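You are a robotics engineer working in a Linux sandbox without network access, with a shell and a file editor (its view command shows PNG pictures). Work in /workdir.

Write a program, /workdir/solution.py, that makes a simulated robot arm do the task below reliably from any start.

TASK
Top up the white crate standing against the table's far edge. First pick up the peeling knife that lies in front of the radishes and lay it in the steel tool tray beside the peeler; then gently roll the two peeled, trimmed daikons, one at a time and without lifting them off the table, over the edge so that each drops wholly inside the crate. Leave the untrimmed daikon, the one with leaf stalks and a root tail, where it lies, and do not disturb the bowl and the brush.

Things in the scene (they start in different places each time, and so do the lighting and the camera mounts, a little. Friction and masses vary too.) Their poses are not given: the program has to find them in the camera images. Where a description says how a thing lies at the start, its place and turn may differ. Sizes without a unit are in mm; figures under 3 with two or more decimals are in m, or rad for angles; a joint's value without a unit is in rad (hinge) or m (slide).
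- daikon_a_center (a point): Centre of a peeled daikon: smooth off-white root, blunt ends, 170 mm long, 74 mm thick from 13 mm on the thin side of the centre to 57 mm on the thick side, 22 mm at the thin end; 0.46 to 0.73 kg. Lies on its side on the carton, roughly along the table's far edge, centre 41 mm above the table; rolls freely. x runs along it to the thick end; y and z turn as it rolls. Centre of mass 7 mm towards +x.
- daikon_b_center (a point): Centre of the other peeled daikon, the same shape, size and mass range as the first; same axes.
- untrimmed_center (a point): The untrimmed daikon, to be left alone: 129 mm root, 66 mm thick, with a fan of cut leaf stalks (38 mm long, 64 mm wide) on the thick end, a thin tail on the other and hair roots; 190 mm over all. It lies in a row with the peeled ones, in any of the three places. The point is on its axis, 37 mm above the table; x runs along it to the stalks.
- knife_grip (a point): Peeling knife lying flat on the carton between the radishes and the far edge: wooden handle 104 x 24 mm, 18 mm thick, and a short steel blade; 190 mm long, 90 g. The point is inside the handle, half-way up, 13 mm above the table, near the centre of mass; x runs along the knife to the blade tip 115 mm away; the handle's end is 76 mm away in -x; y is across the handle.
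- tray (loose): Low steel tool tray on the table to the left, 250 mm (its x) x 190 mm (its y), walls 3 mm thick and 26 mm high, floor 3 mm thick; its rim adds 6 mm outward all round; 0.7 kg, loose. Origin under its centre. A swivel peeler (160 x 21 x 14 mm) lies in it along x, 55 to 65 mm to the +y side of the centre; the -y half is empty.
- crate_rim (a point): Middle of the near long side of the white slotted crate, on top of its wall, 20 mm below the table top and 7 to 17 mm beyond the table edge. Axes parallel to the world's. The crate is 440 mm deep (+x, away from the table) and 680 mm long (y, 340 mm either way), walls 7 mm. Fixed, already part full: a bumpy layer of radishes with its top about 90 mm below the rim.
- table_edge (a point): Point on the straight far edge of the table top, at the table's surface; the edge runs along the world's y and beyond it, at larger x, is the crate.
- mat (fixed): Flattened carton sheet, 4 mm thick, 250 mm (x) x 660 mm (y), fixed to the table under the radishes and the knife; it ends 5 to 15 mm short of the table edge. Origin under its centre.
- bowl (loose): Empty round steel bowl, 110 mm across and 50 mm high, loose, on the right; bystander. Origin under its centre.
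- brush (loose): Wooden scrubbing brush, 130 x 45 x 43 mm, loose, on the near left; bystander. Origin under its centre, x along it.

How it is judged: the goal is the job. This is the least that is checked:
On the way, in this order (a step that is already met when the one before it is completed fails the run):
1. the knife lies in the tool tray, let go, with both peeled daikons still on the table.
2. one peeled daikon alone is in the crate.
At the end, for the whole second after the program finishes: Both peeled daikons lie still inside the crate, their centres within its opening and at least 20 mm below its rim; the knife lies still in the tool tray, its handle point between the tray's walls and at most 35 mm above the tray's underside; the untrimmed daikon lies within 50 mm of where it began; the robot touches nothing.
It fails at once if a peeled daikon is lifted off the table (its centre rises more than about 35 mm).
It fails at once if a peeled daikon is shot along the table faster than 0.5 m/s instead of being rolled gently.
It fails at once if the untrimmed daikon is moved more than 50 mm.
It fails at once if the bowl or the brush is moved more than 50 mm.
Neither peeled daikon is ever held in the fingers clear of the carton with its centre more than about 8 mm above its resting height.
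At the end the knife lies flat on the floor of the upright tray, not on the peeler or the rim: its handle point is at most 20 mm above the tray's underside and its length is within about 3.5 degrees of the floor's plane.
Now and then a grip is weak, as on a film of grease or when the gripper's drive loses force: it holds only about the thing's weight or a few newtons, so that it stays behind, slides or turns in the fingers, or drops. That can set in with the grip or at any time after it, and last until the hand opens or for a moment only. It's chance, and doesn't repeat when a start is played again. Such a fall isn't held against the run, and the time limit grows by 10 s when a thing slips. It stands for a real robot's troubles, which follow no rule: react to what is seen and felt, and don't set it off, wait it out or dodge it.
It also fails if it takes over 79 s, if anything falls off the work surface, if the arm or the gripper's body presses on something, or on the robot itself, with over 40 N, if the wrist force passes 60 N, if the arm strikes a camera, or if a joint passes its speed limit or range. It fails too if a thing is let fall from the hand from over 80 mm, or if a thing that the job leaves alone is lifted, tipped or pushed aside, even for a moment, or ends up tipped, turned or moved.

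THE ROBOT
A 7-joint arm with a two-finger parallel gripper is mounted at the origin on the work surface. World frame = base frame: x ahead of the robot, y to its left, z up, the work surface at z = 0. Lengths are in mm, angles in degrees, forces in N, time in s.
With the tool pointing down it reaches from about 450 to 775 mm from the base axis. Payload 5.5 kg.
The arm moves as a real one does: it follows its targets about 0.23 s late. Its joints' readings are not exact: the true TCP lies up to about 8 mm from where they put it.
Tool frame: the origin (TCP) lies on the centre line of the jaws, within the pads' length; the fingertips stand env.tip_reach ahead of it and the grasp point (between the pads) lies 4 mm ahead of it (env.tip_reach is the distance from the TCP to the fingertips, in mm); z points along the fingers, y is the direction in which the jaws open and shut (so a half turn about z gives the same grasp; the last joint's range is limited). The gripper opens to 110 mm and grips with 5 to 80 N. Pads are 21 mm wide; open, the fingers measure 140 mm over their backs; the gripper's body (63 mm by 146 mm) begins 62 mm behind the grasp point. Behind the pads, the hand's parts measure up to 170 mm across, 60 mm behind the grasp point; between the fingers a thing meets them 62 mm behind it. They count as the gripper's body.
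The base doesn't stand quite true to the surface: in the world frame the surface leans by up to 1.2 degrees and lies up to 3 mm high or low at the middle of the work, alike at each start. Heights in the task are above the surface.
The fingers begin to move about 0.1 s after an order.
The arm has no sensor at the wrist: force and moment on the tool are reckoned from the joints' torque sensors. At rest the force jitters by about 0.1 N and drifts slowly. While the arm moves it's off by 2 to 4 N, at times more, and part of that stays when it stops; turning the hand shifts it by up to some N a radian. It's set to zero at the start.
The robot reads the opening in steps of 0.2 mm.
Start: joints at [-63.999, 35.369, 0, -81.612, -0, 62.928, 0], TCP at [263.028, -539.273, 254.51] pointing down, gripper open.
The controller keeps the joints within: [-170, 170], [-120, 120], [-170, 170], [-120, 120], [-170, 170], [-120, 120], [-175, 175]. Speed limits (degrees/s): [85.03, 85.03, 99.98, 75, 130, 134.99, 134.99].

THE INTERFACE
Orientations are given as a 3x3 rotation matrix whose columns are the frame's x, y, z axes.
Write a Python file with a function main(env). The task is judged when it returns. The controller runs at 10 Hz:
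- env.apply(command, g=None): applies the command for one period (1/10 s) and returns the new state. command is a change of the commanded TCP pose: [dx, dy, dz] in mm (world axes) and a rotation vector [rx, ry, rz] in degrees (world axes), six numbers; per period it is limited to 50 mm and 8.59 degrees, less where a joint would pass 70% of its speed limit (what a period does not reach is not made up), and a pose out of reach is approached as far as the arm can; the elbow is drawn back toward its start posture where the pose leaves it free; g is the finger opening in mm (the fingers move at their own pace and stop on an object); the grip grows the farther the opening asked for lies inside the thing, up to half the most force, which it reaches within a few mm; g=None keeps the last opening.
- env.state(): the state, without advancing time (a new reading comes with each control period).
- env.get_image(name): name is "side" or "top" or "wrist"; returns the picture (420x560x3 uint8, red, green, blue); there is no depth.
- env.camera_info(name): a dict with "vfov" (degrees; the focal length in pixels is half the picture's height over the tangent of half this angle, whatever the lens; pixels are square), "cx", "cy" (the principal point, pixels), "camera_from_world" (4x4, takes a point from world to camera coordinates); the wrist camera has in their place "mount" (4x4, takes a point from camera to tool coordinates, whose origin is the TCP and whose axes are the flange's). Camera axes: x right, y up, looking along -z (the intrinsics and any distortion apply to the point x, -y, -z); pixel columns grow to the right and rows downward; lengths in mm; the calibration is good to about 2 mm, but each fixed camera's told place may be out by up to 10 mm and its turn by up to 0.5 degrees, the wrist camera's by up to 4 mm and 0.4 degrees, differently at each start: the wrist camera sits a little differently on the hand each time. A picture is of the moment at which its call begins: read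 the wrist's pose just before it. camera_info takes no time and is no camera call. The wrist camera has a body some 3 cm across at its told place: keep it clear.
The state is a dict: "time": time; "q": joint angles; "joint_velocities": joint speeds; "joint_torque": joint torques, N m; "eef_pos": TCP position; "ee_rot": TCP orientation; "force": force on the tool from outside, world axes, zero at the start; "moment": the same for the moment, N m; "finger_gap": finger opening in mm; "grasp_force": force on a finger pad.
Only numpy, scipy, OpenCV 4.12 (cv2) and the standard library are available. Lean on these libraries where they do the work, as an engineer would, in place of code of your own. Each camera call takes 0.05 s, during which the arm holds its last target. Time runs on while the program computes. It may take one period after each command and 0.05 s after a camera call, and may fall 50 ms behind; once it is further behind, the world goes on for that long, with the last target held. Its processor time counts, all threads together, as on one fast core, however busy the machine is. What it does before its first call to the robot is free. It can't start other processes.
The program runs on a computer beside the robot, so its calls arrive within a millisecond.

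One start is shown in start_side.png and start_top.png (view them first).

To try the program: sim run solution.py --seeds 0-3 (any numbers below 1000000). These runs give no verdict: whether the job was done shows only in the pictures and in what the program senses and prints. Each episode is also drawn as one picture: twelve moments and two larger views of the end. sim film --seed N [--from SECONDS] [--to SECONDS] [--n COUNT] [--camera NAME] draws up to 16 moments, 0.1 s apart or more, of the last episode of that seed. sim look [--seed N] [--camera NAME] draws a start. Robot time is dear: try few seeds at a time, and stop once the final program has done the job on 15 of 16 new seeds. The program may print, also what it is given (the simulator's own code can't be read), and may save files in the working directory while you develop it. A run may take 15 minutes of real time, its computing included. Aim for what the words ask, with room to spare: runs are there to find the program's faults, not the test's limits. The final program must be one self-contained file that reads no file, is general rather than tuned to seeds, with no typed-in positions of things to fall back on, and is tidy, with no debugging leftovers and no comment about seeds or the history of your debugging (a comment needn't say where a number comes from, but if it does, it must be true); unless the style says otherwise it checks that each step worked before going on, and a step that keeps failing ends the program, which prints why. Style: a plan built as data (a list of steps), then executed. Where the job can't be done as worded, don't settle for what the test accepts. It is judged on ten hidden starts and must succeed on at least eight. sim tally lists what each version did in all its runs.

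View /workdir/start_side.png

View /workdir/start_top.png

```bash
cd /workdir; ls -la; sim --help; sim run --help; sim look --help; sim film --help; nproc; python3 -V
```

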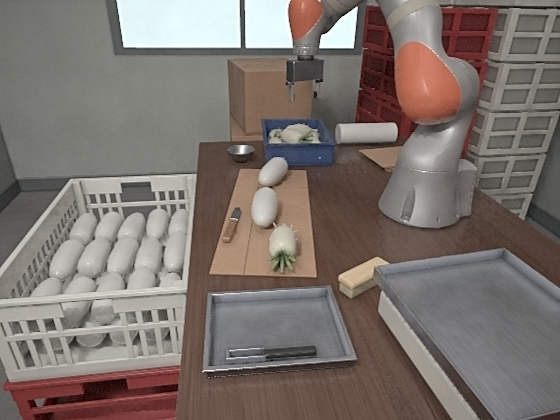

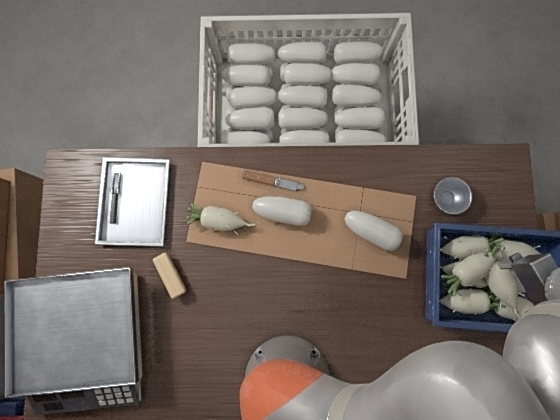

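```text
total 660
drwxr-xr-x  3 agent agent   4096 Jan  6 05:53 .
drwxr-xr-x 23 root  root    4096 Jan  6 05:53 ..
drwxr-xr-x  2 agent agent   4096 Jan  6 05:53 pics
-rw-r--r--  1 agent agent 336305 Jan  1  1970 start_side.png
-rw-r--r--  1 agent agent 322202 Jan  1  1970 start_top.png
usage: sim [-h] {run,look,film,tally} ...

positional arguments:
  {run,look,film,tally}

options:
  -h, --help            show this help message and exit
usage: sim run [-h] [--seeds SEEDS] [--film] program

positional arguments:
  program

options:
  -h, --help     show this help message and exit
  --seeds SEEDS
  --film
usage: sim look [-h] [--seed SEED] [--camera CAMERA]

options:
  -h, --help       show this help message and exit
  --seed SEED
  --camera CAMERA
usage: sim film [-h] [--seed SEED] [--from START] [--to STOP] [--n N]
                [--camera CAMERA]

options:
  -h, --help       show this help message and exit
  --seed SEED
  --from START
  --to STOP
  --n N
  --camera CAMERA
4
Python 3.13.15
```

```bash
cd /workdir; for s in 0 1 2 3 4 5; do sim look --seed $s --camera top; done; sim look --seed 0 --camera wrist; sim look --seed 0; ls pics; sim tally; python3 -c "import cv2,scipy,numpy;print(cv2.__version__,scipy.__version__,numpy.__version__)"; python3 -c "import matplotlib"
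```

```text
picture: /workdir/pics/look_1.png
picture: /workdir/pics/look_2.png
picture: /workdir/pics/look_3.png
picture: /workdir/pics/look_4.png
picture: /workdir/pics/look_5.png
picture: /workdir/pics/look_6.png
picture: /workdir/pics/look_7.png
picture: /workdir/pics/look_8.png
look_1.png
look_2.png
look_3.png
look_4.png
look_5.png
look_6.png
look_7.png
look_8.png
no runs yet
4.12.0 1.16.1 2.3.5
Traceback (most recent call last):
  File "<string>", line 1, in <module>
    import matplotlib
ModuleNotFoundError: No module named 'matplotlib'
```

```bash
cd /workdir; python3 -c "
import cv2,numpy as np
I=[cv2.imread(f'pics/look_{i}.png') for i in range(1,9)]
print([i.shape for i in I])
cv2.imwrite('m.png',np.vstack([np.hstack(I[0:3]),np.hstack(I[3:6]),np.hstack([I[6],I[7],I[7]*0])]))"
```

View /workdir/m.png

```text
[(420, 560, 3), (420, 560, 3), (420, 560, 3), (420, 560, 3), (420, 560, 3), (420, 560, 3), (420, 560, 3), (420, 560, 3)]
```

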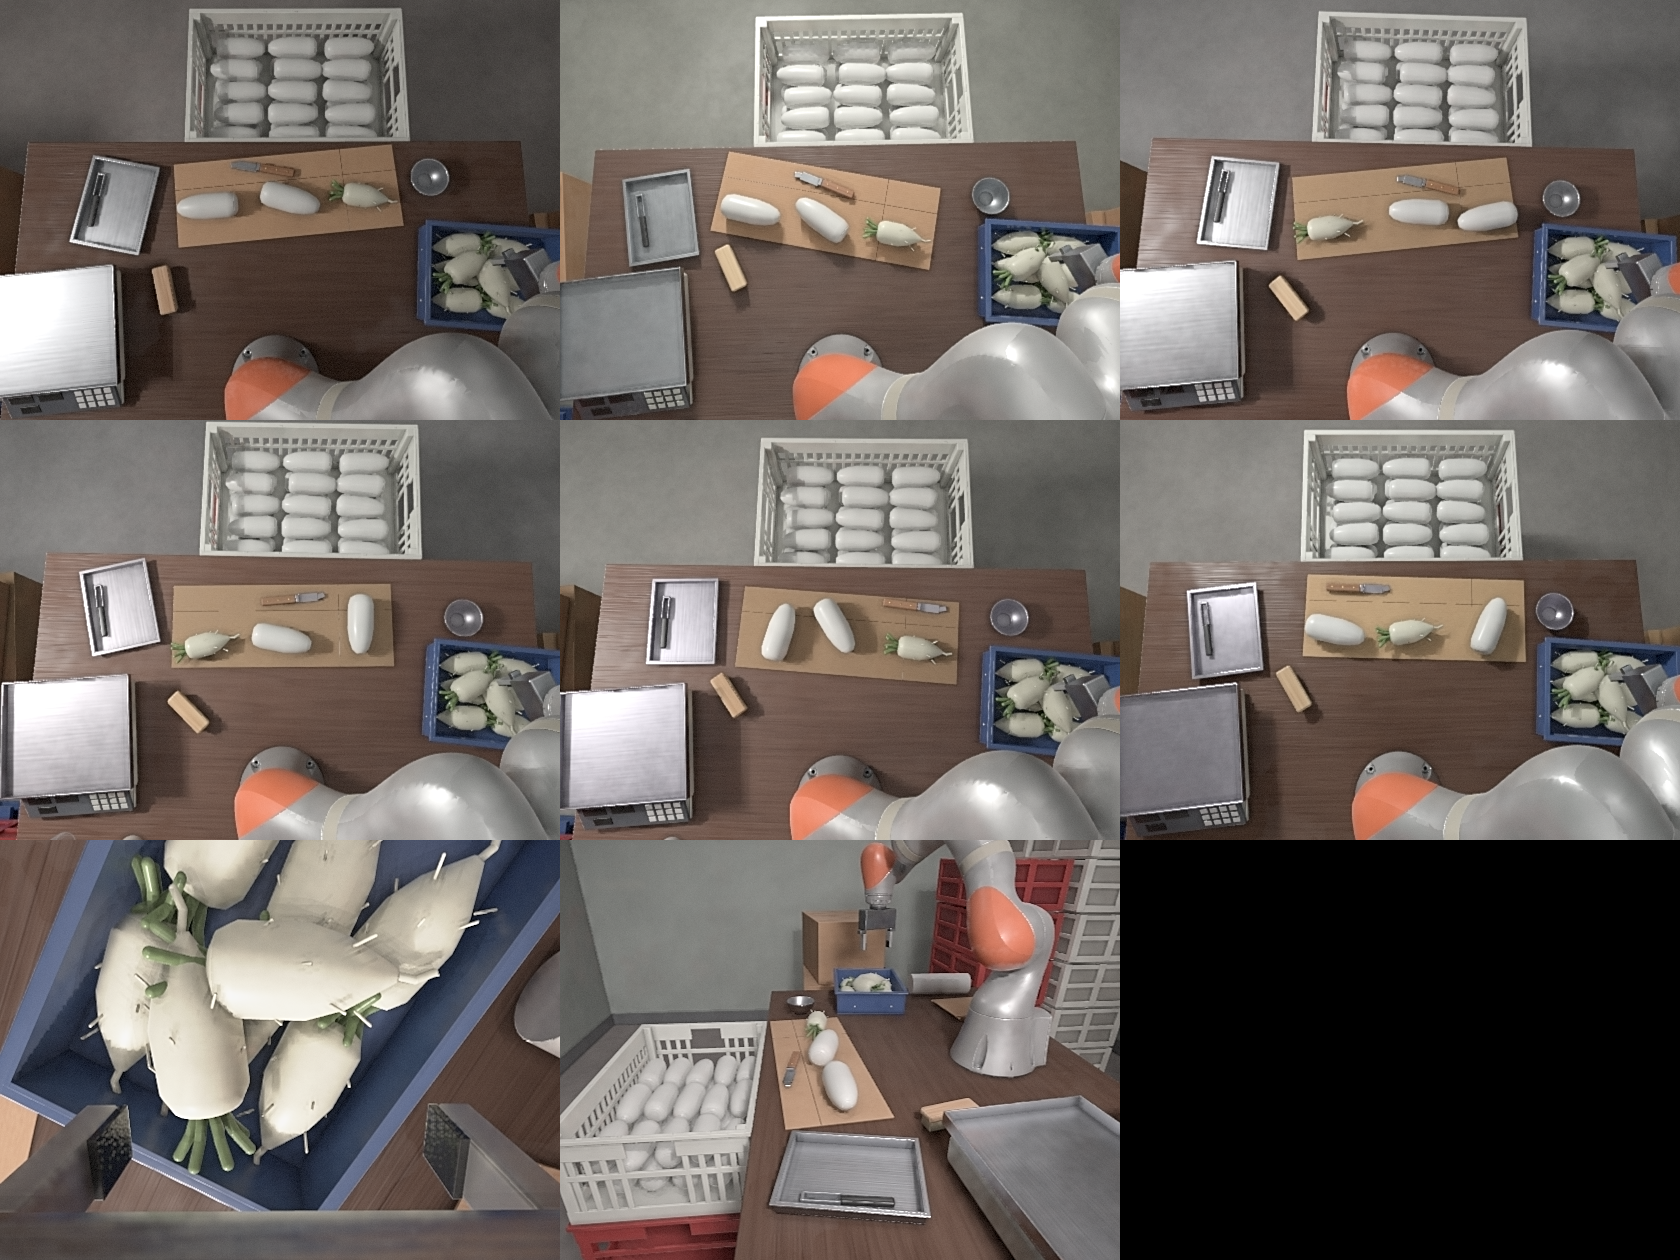

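```bash
cd /workdir; mkdir -p looks; for s in $(seq 0 35); do p=$(sim look --seed $s --camera top | cut -d' ' -f2); cp $p looks/top_$s.png; done; python3 -c "
import cv2,numpy as np
I=[cv2.imread(f'looks/top_{i}.png')[90:330,40:520] for i in range(6,36)]+[np.zeros((240,480,3),np.uint8)]*2
for k,i in enumerate(I): cv2.putText(i,str(k+6),(5,20),0,.7,(0,255,255),2)
cv2.imwrite('m.png',np.vstack([np.hstack(I[k:k+4]) for k in range(0,32,4)]))"
```

View /workdir/m.png

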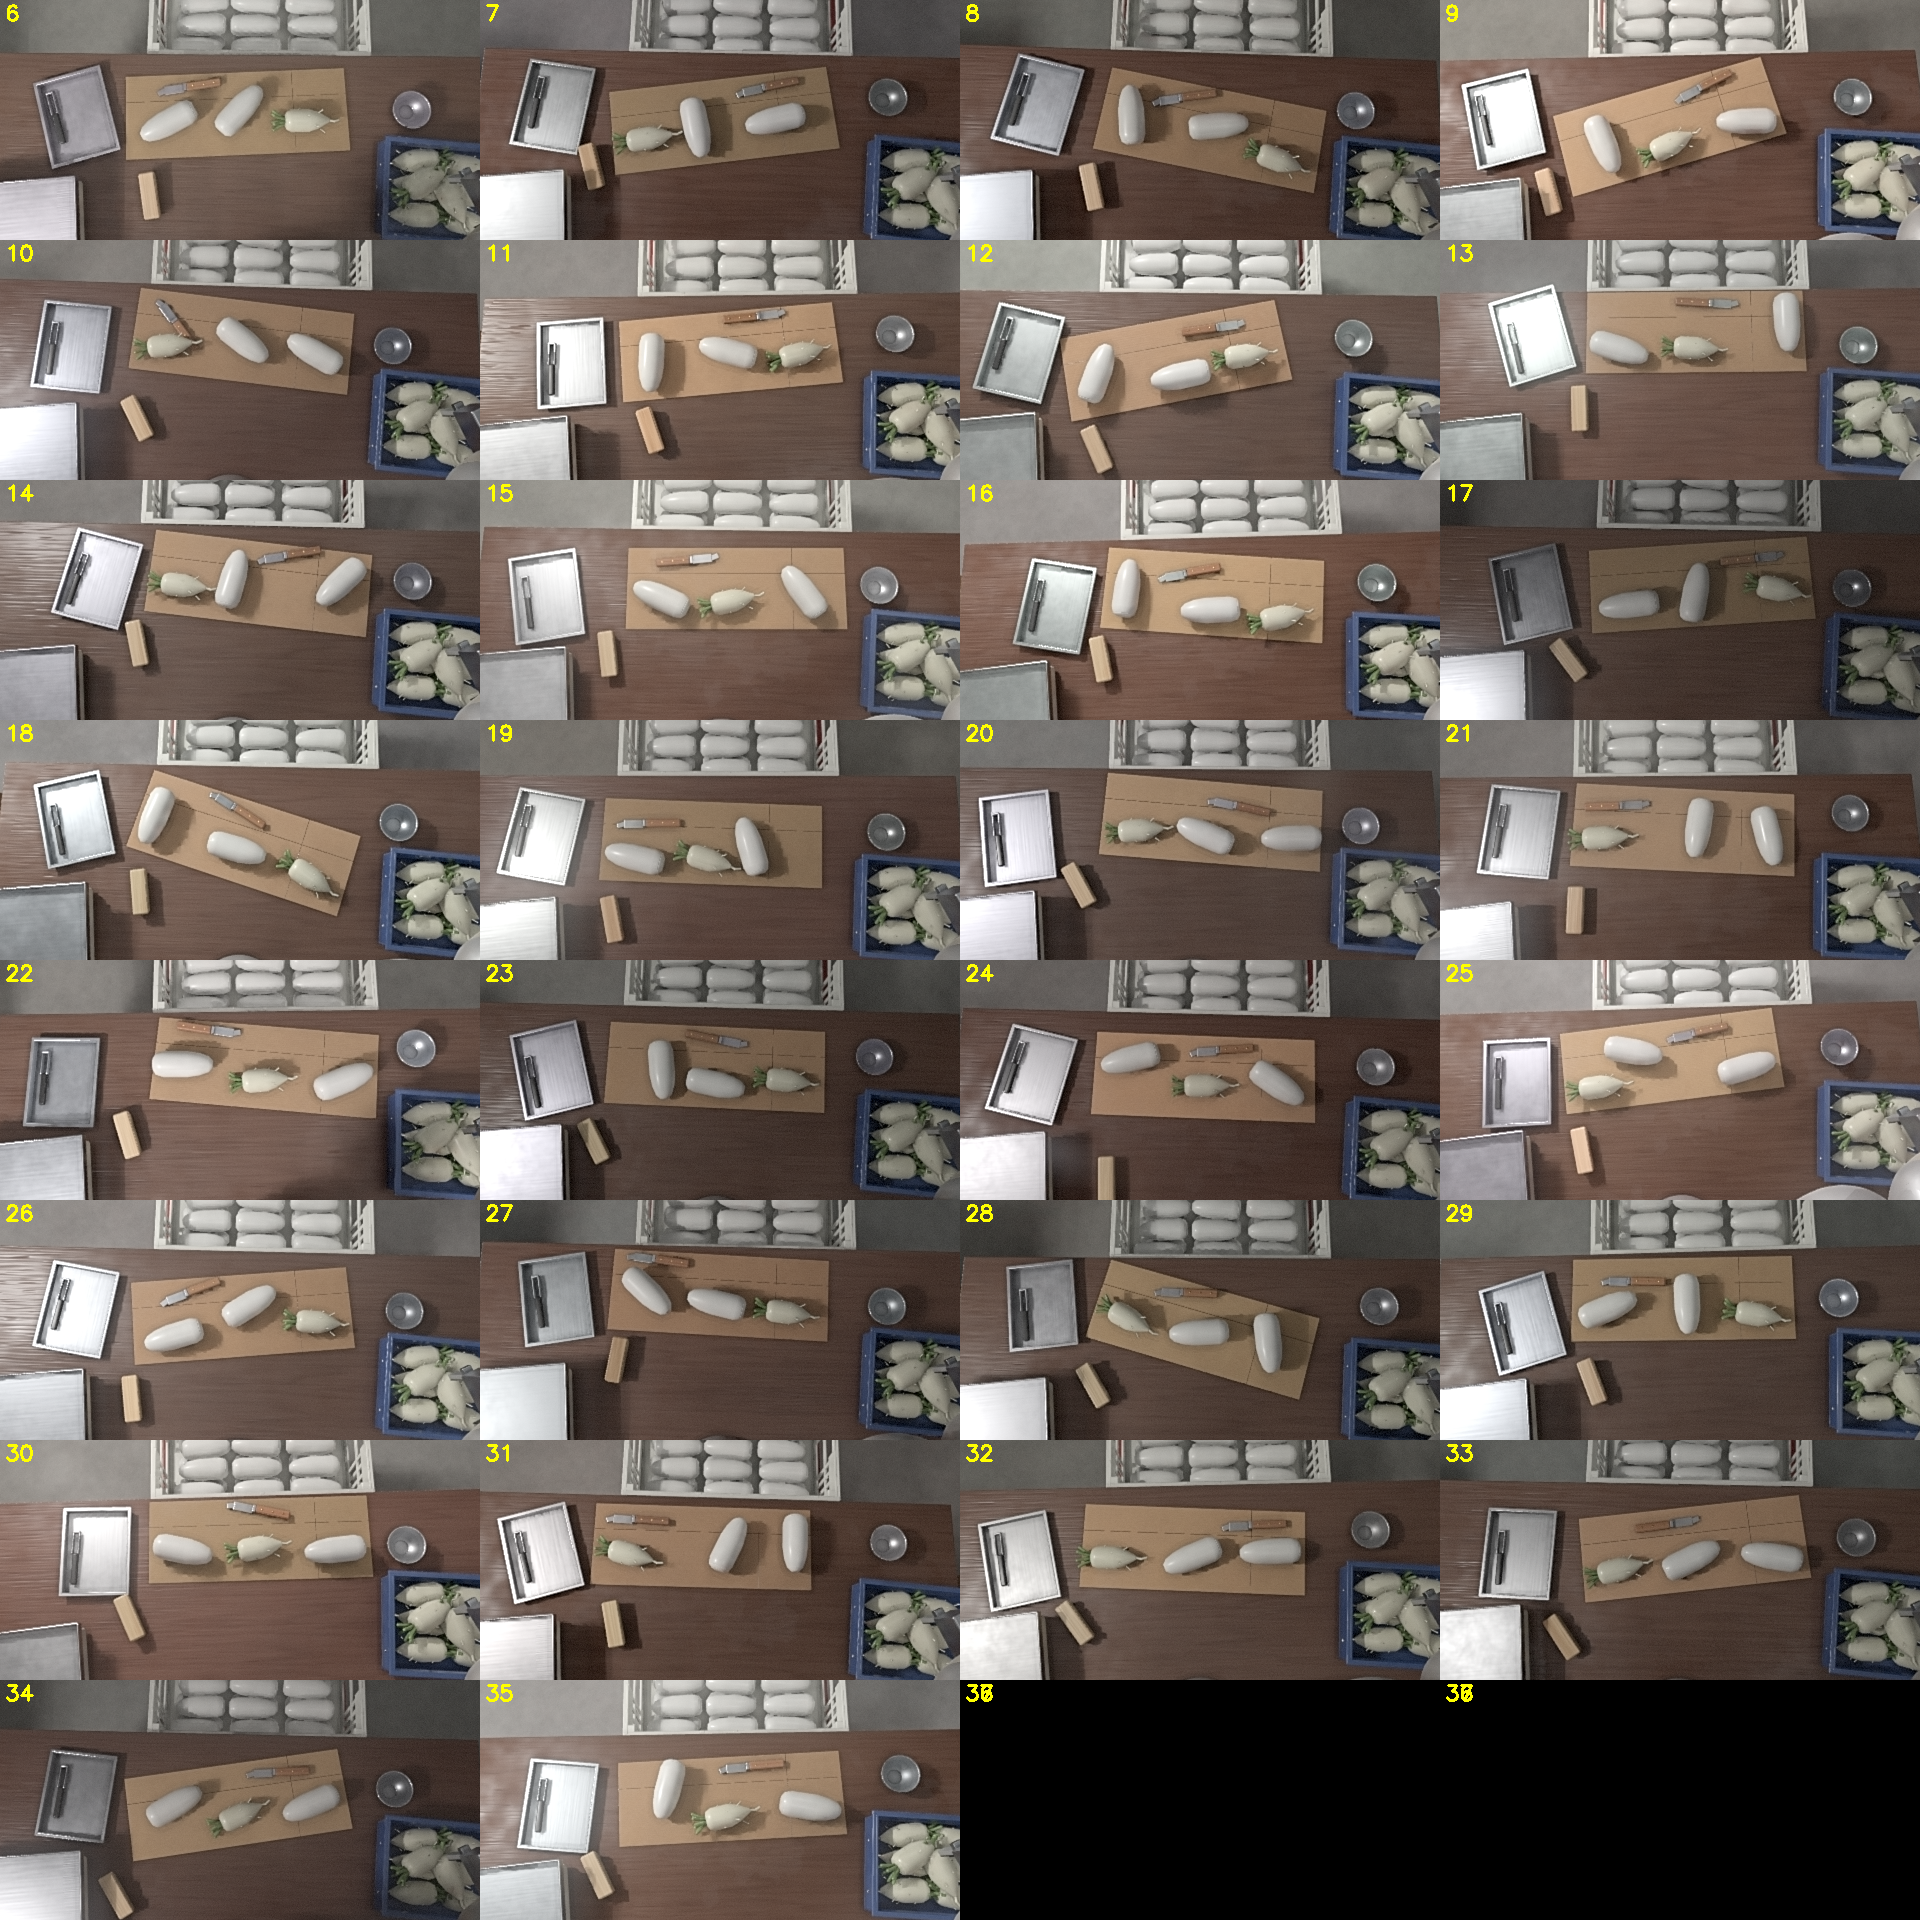

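```bash
cd /workdir; mkdir -p data; cat > probe.py <<'E'
import numpy as np, pickle, time
from scipy.spatial.transform import Rotation as Rot
def main(env):
    np.set_printoptions(precision=3,suppress=True,linewidth=150)
    s=env.state(); print(s, env.tip_reach)
    info={n:env.camera_info(n) for n in ('top','side','wrist')}; print(info)
    shots=[];log=[]
    def shot():
        s=env.state(); shots.append((s,{n:env.get_image(n) for n in ('wrist','top','side')}))
    cur=[np.array(s['eef_pos']),np.array(s['ee_rot'])]
    def go(p,yaw,v=25,w=5):
        R=Rot.from_euler('z',yaw,degrees=True).as_matrix()@np.diag([-1.,1,-1])
        d=np.array(p)-cur[0]; r=Rot.from_matrix(R@cur[1].T).as_rotvec(degrees=True)
        n=int(max(np.linalg.norm(d)/v,np.linalg.norm(r)/w))+1
        for i in range(n): log.append(env.apply(np.r_[d,r]/n))
        for i in range(8): log.append(env.apply(np.zeros(6)))
        cur[:]=[np.array(p,float),R]
        s=log[-1]; print(p,yaw,s['time'],s['eef_pos'],s['q'],s['force'])
    shot()
    go([550,-200,280],0); shot()
    go([550,0,280],0); shot()
    go([550,200,280],0); shot()
    go([550,420,220],0); shot()
    go([600,0,150],90); shot()
    env.apply(np.zeros(6),60); go([600,0,150],90); shot()
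    env.apply(np.zeros(6),0); go([600,0,150],0); shot()
    pickle.dump((info,shots,log),open('data/probe.pkl','wb'))
E
sim run probe.py --seeds 7
```

```text
seed 7: ran (16.6 s)
  peaks (forces smoothed over 0.04 s; joint_speed as a share of its limit): {'wrist_N': 2.61, 'joint_speed': 0.51}
  printed:
    {'time': 0.0, 'q': array([-64.   ,  35.369,   0.   , -81.613,   0.   ,  62.927,  -0.   ]), 'joint_velocities': array([-0.001,  0.025,  0.101, -0.053,  0.034,  0.055, -0.043]), 'joint_torque': array([  0.374, -60.773,  -0.474,  24.47 ,  -0.641,   0.004,   0.067]), 'eef_pos': array([ 263.024, -539.268,  254.5  ]), 'ee_rot': array([[-0.438,  0.899,  0.001],
           [ 0.899,  0.438, -0.001],
           [-0.002,  0.   , -1.   ]]), 'force': array([0., 0., 0.]), 'moment': array([-0.007,  0.005,  0.013]), 'grasp_force': 0.0, 'finger_gap': 110.53200000000001} 17.0
    {'top': {'vfov': 55.132115782190645, 'cx': 276.5656812416629, 'cy': 212.37469790850307, 'camera_from_world': array([[    0.031,    -1.   ,     0.001,     5.548],
           [    0.984,     0.031,     0.176,  -462.427],
           [   -0.176,    -0.005,     0.984, -1112.692],
           [    0.   ,     0.   ,     0.   ,     1.   ]])}, 'side': {'vfov': 55.459258899546676, 'cx': 276.9397324497813, 'cy': 208.6978631467939, 'camera_from_world': array([[   -0.991,     0.128,    -0.028,   448.966],
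           [   -0.082,    -0.437,     0.896,    12.82 ],
           [    0.102,     0.89 ,     0.444, -1215.756],
           [    0.   ,     0.   ,     0.   ,     1.   ]])}, 'wrist': {'vfov': 55.13410287759608, 'cx': 277.22284099945546, 'cy': 207.0175034913613, 'mount': array([[   0.001,   -0.964,   -0.265,  -67.089],
           [  -1.   ,   -0.001,   -0.001,   -0.538],
           [   0.001,    0.265,   -0.964, -121.385],
           [   0.   ,    0.   ,    0.   ,    1.   ]])}}
    [550, -200, 280] 0 2.75 [ 549.978 -200.026  279.996] [-27.936  32.492  11.764 -83.013  -6.929  65.205 -15.052] [-1.834  0.89  -0.58 ]
    [550, 0, 280] 0 4.6 [550.009  -0.045 280.011] [ -6.205  27.954   8.541 -89.848  -4.5    62.534   3.431] [-1.442 -0.384 -0.002]
    [550, 200, 280] 0 6.45 [550.01  199.963 280.006] [ 15.542  32.189   6.549 -83.013  -3.844  65.016  22.716] [-1.517  0.109  0.522]
    [550, 420, 220] 0 8.4 [550.017 419.954 220.02 ] [ 35.428  49.596   3.798 -61.858  -3.106  68.636  39.025] [-1.226 -0.705 -0.32 ]
    [600, 0, 150] 90 11.15 [599.987   0.046 149.999] [ -8.221  43.815  12.431 -85.427 -10.909  51.948 -82.4  ] [-2.315  0.149  0.701]
    [600, 0, 150] 90 12.3 [599.997   0.003 150.003] [ -5.676  43.489   8.559 -85.426  -7.505  51.647 -84.772] [-2.001 -0.093  0.428]
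    [600, 0, 150] 0 15.15 [599.994   0.01  150.   ] [  6.348  43.563  -9.576 -85.426   8.398  51.715  -5.859] [-1.547  0.485 -1.186]
seed 7 drawn, picture: /workdir/pics/film_1_7.png
1 run
```

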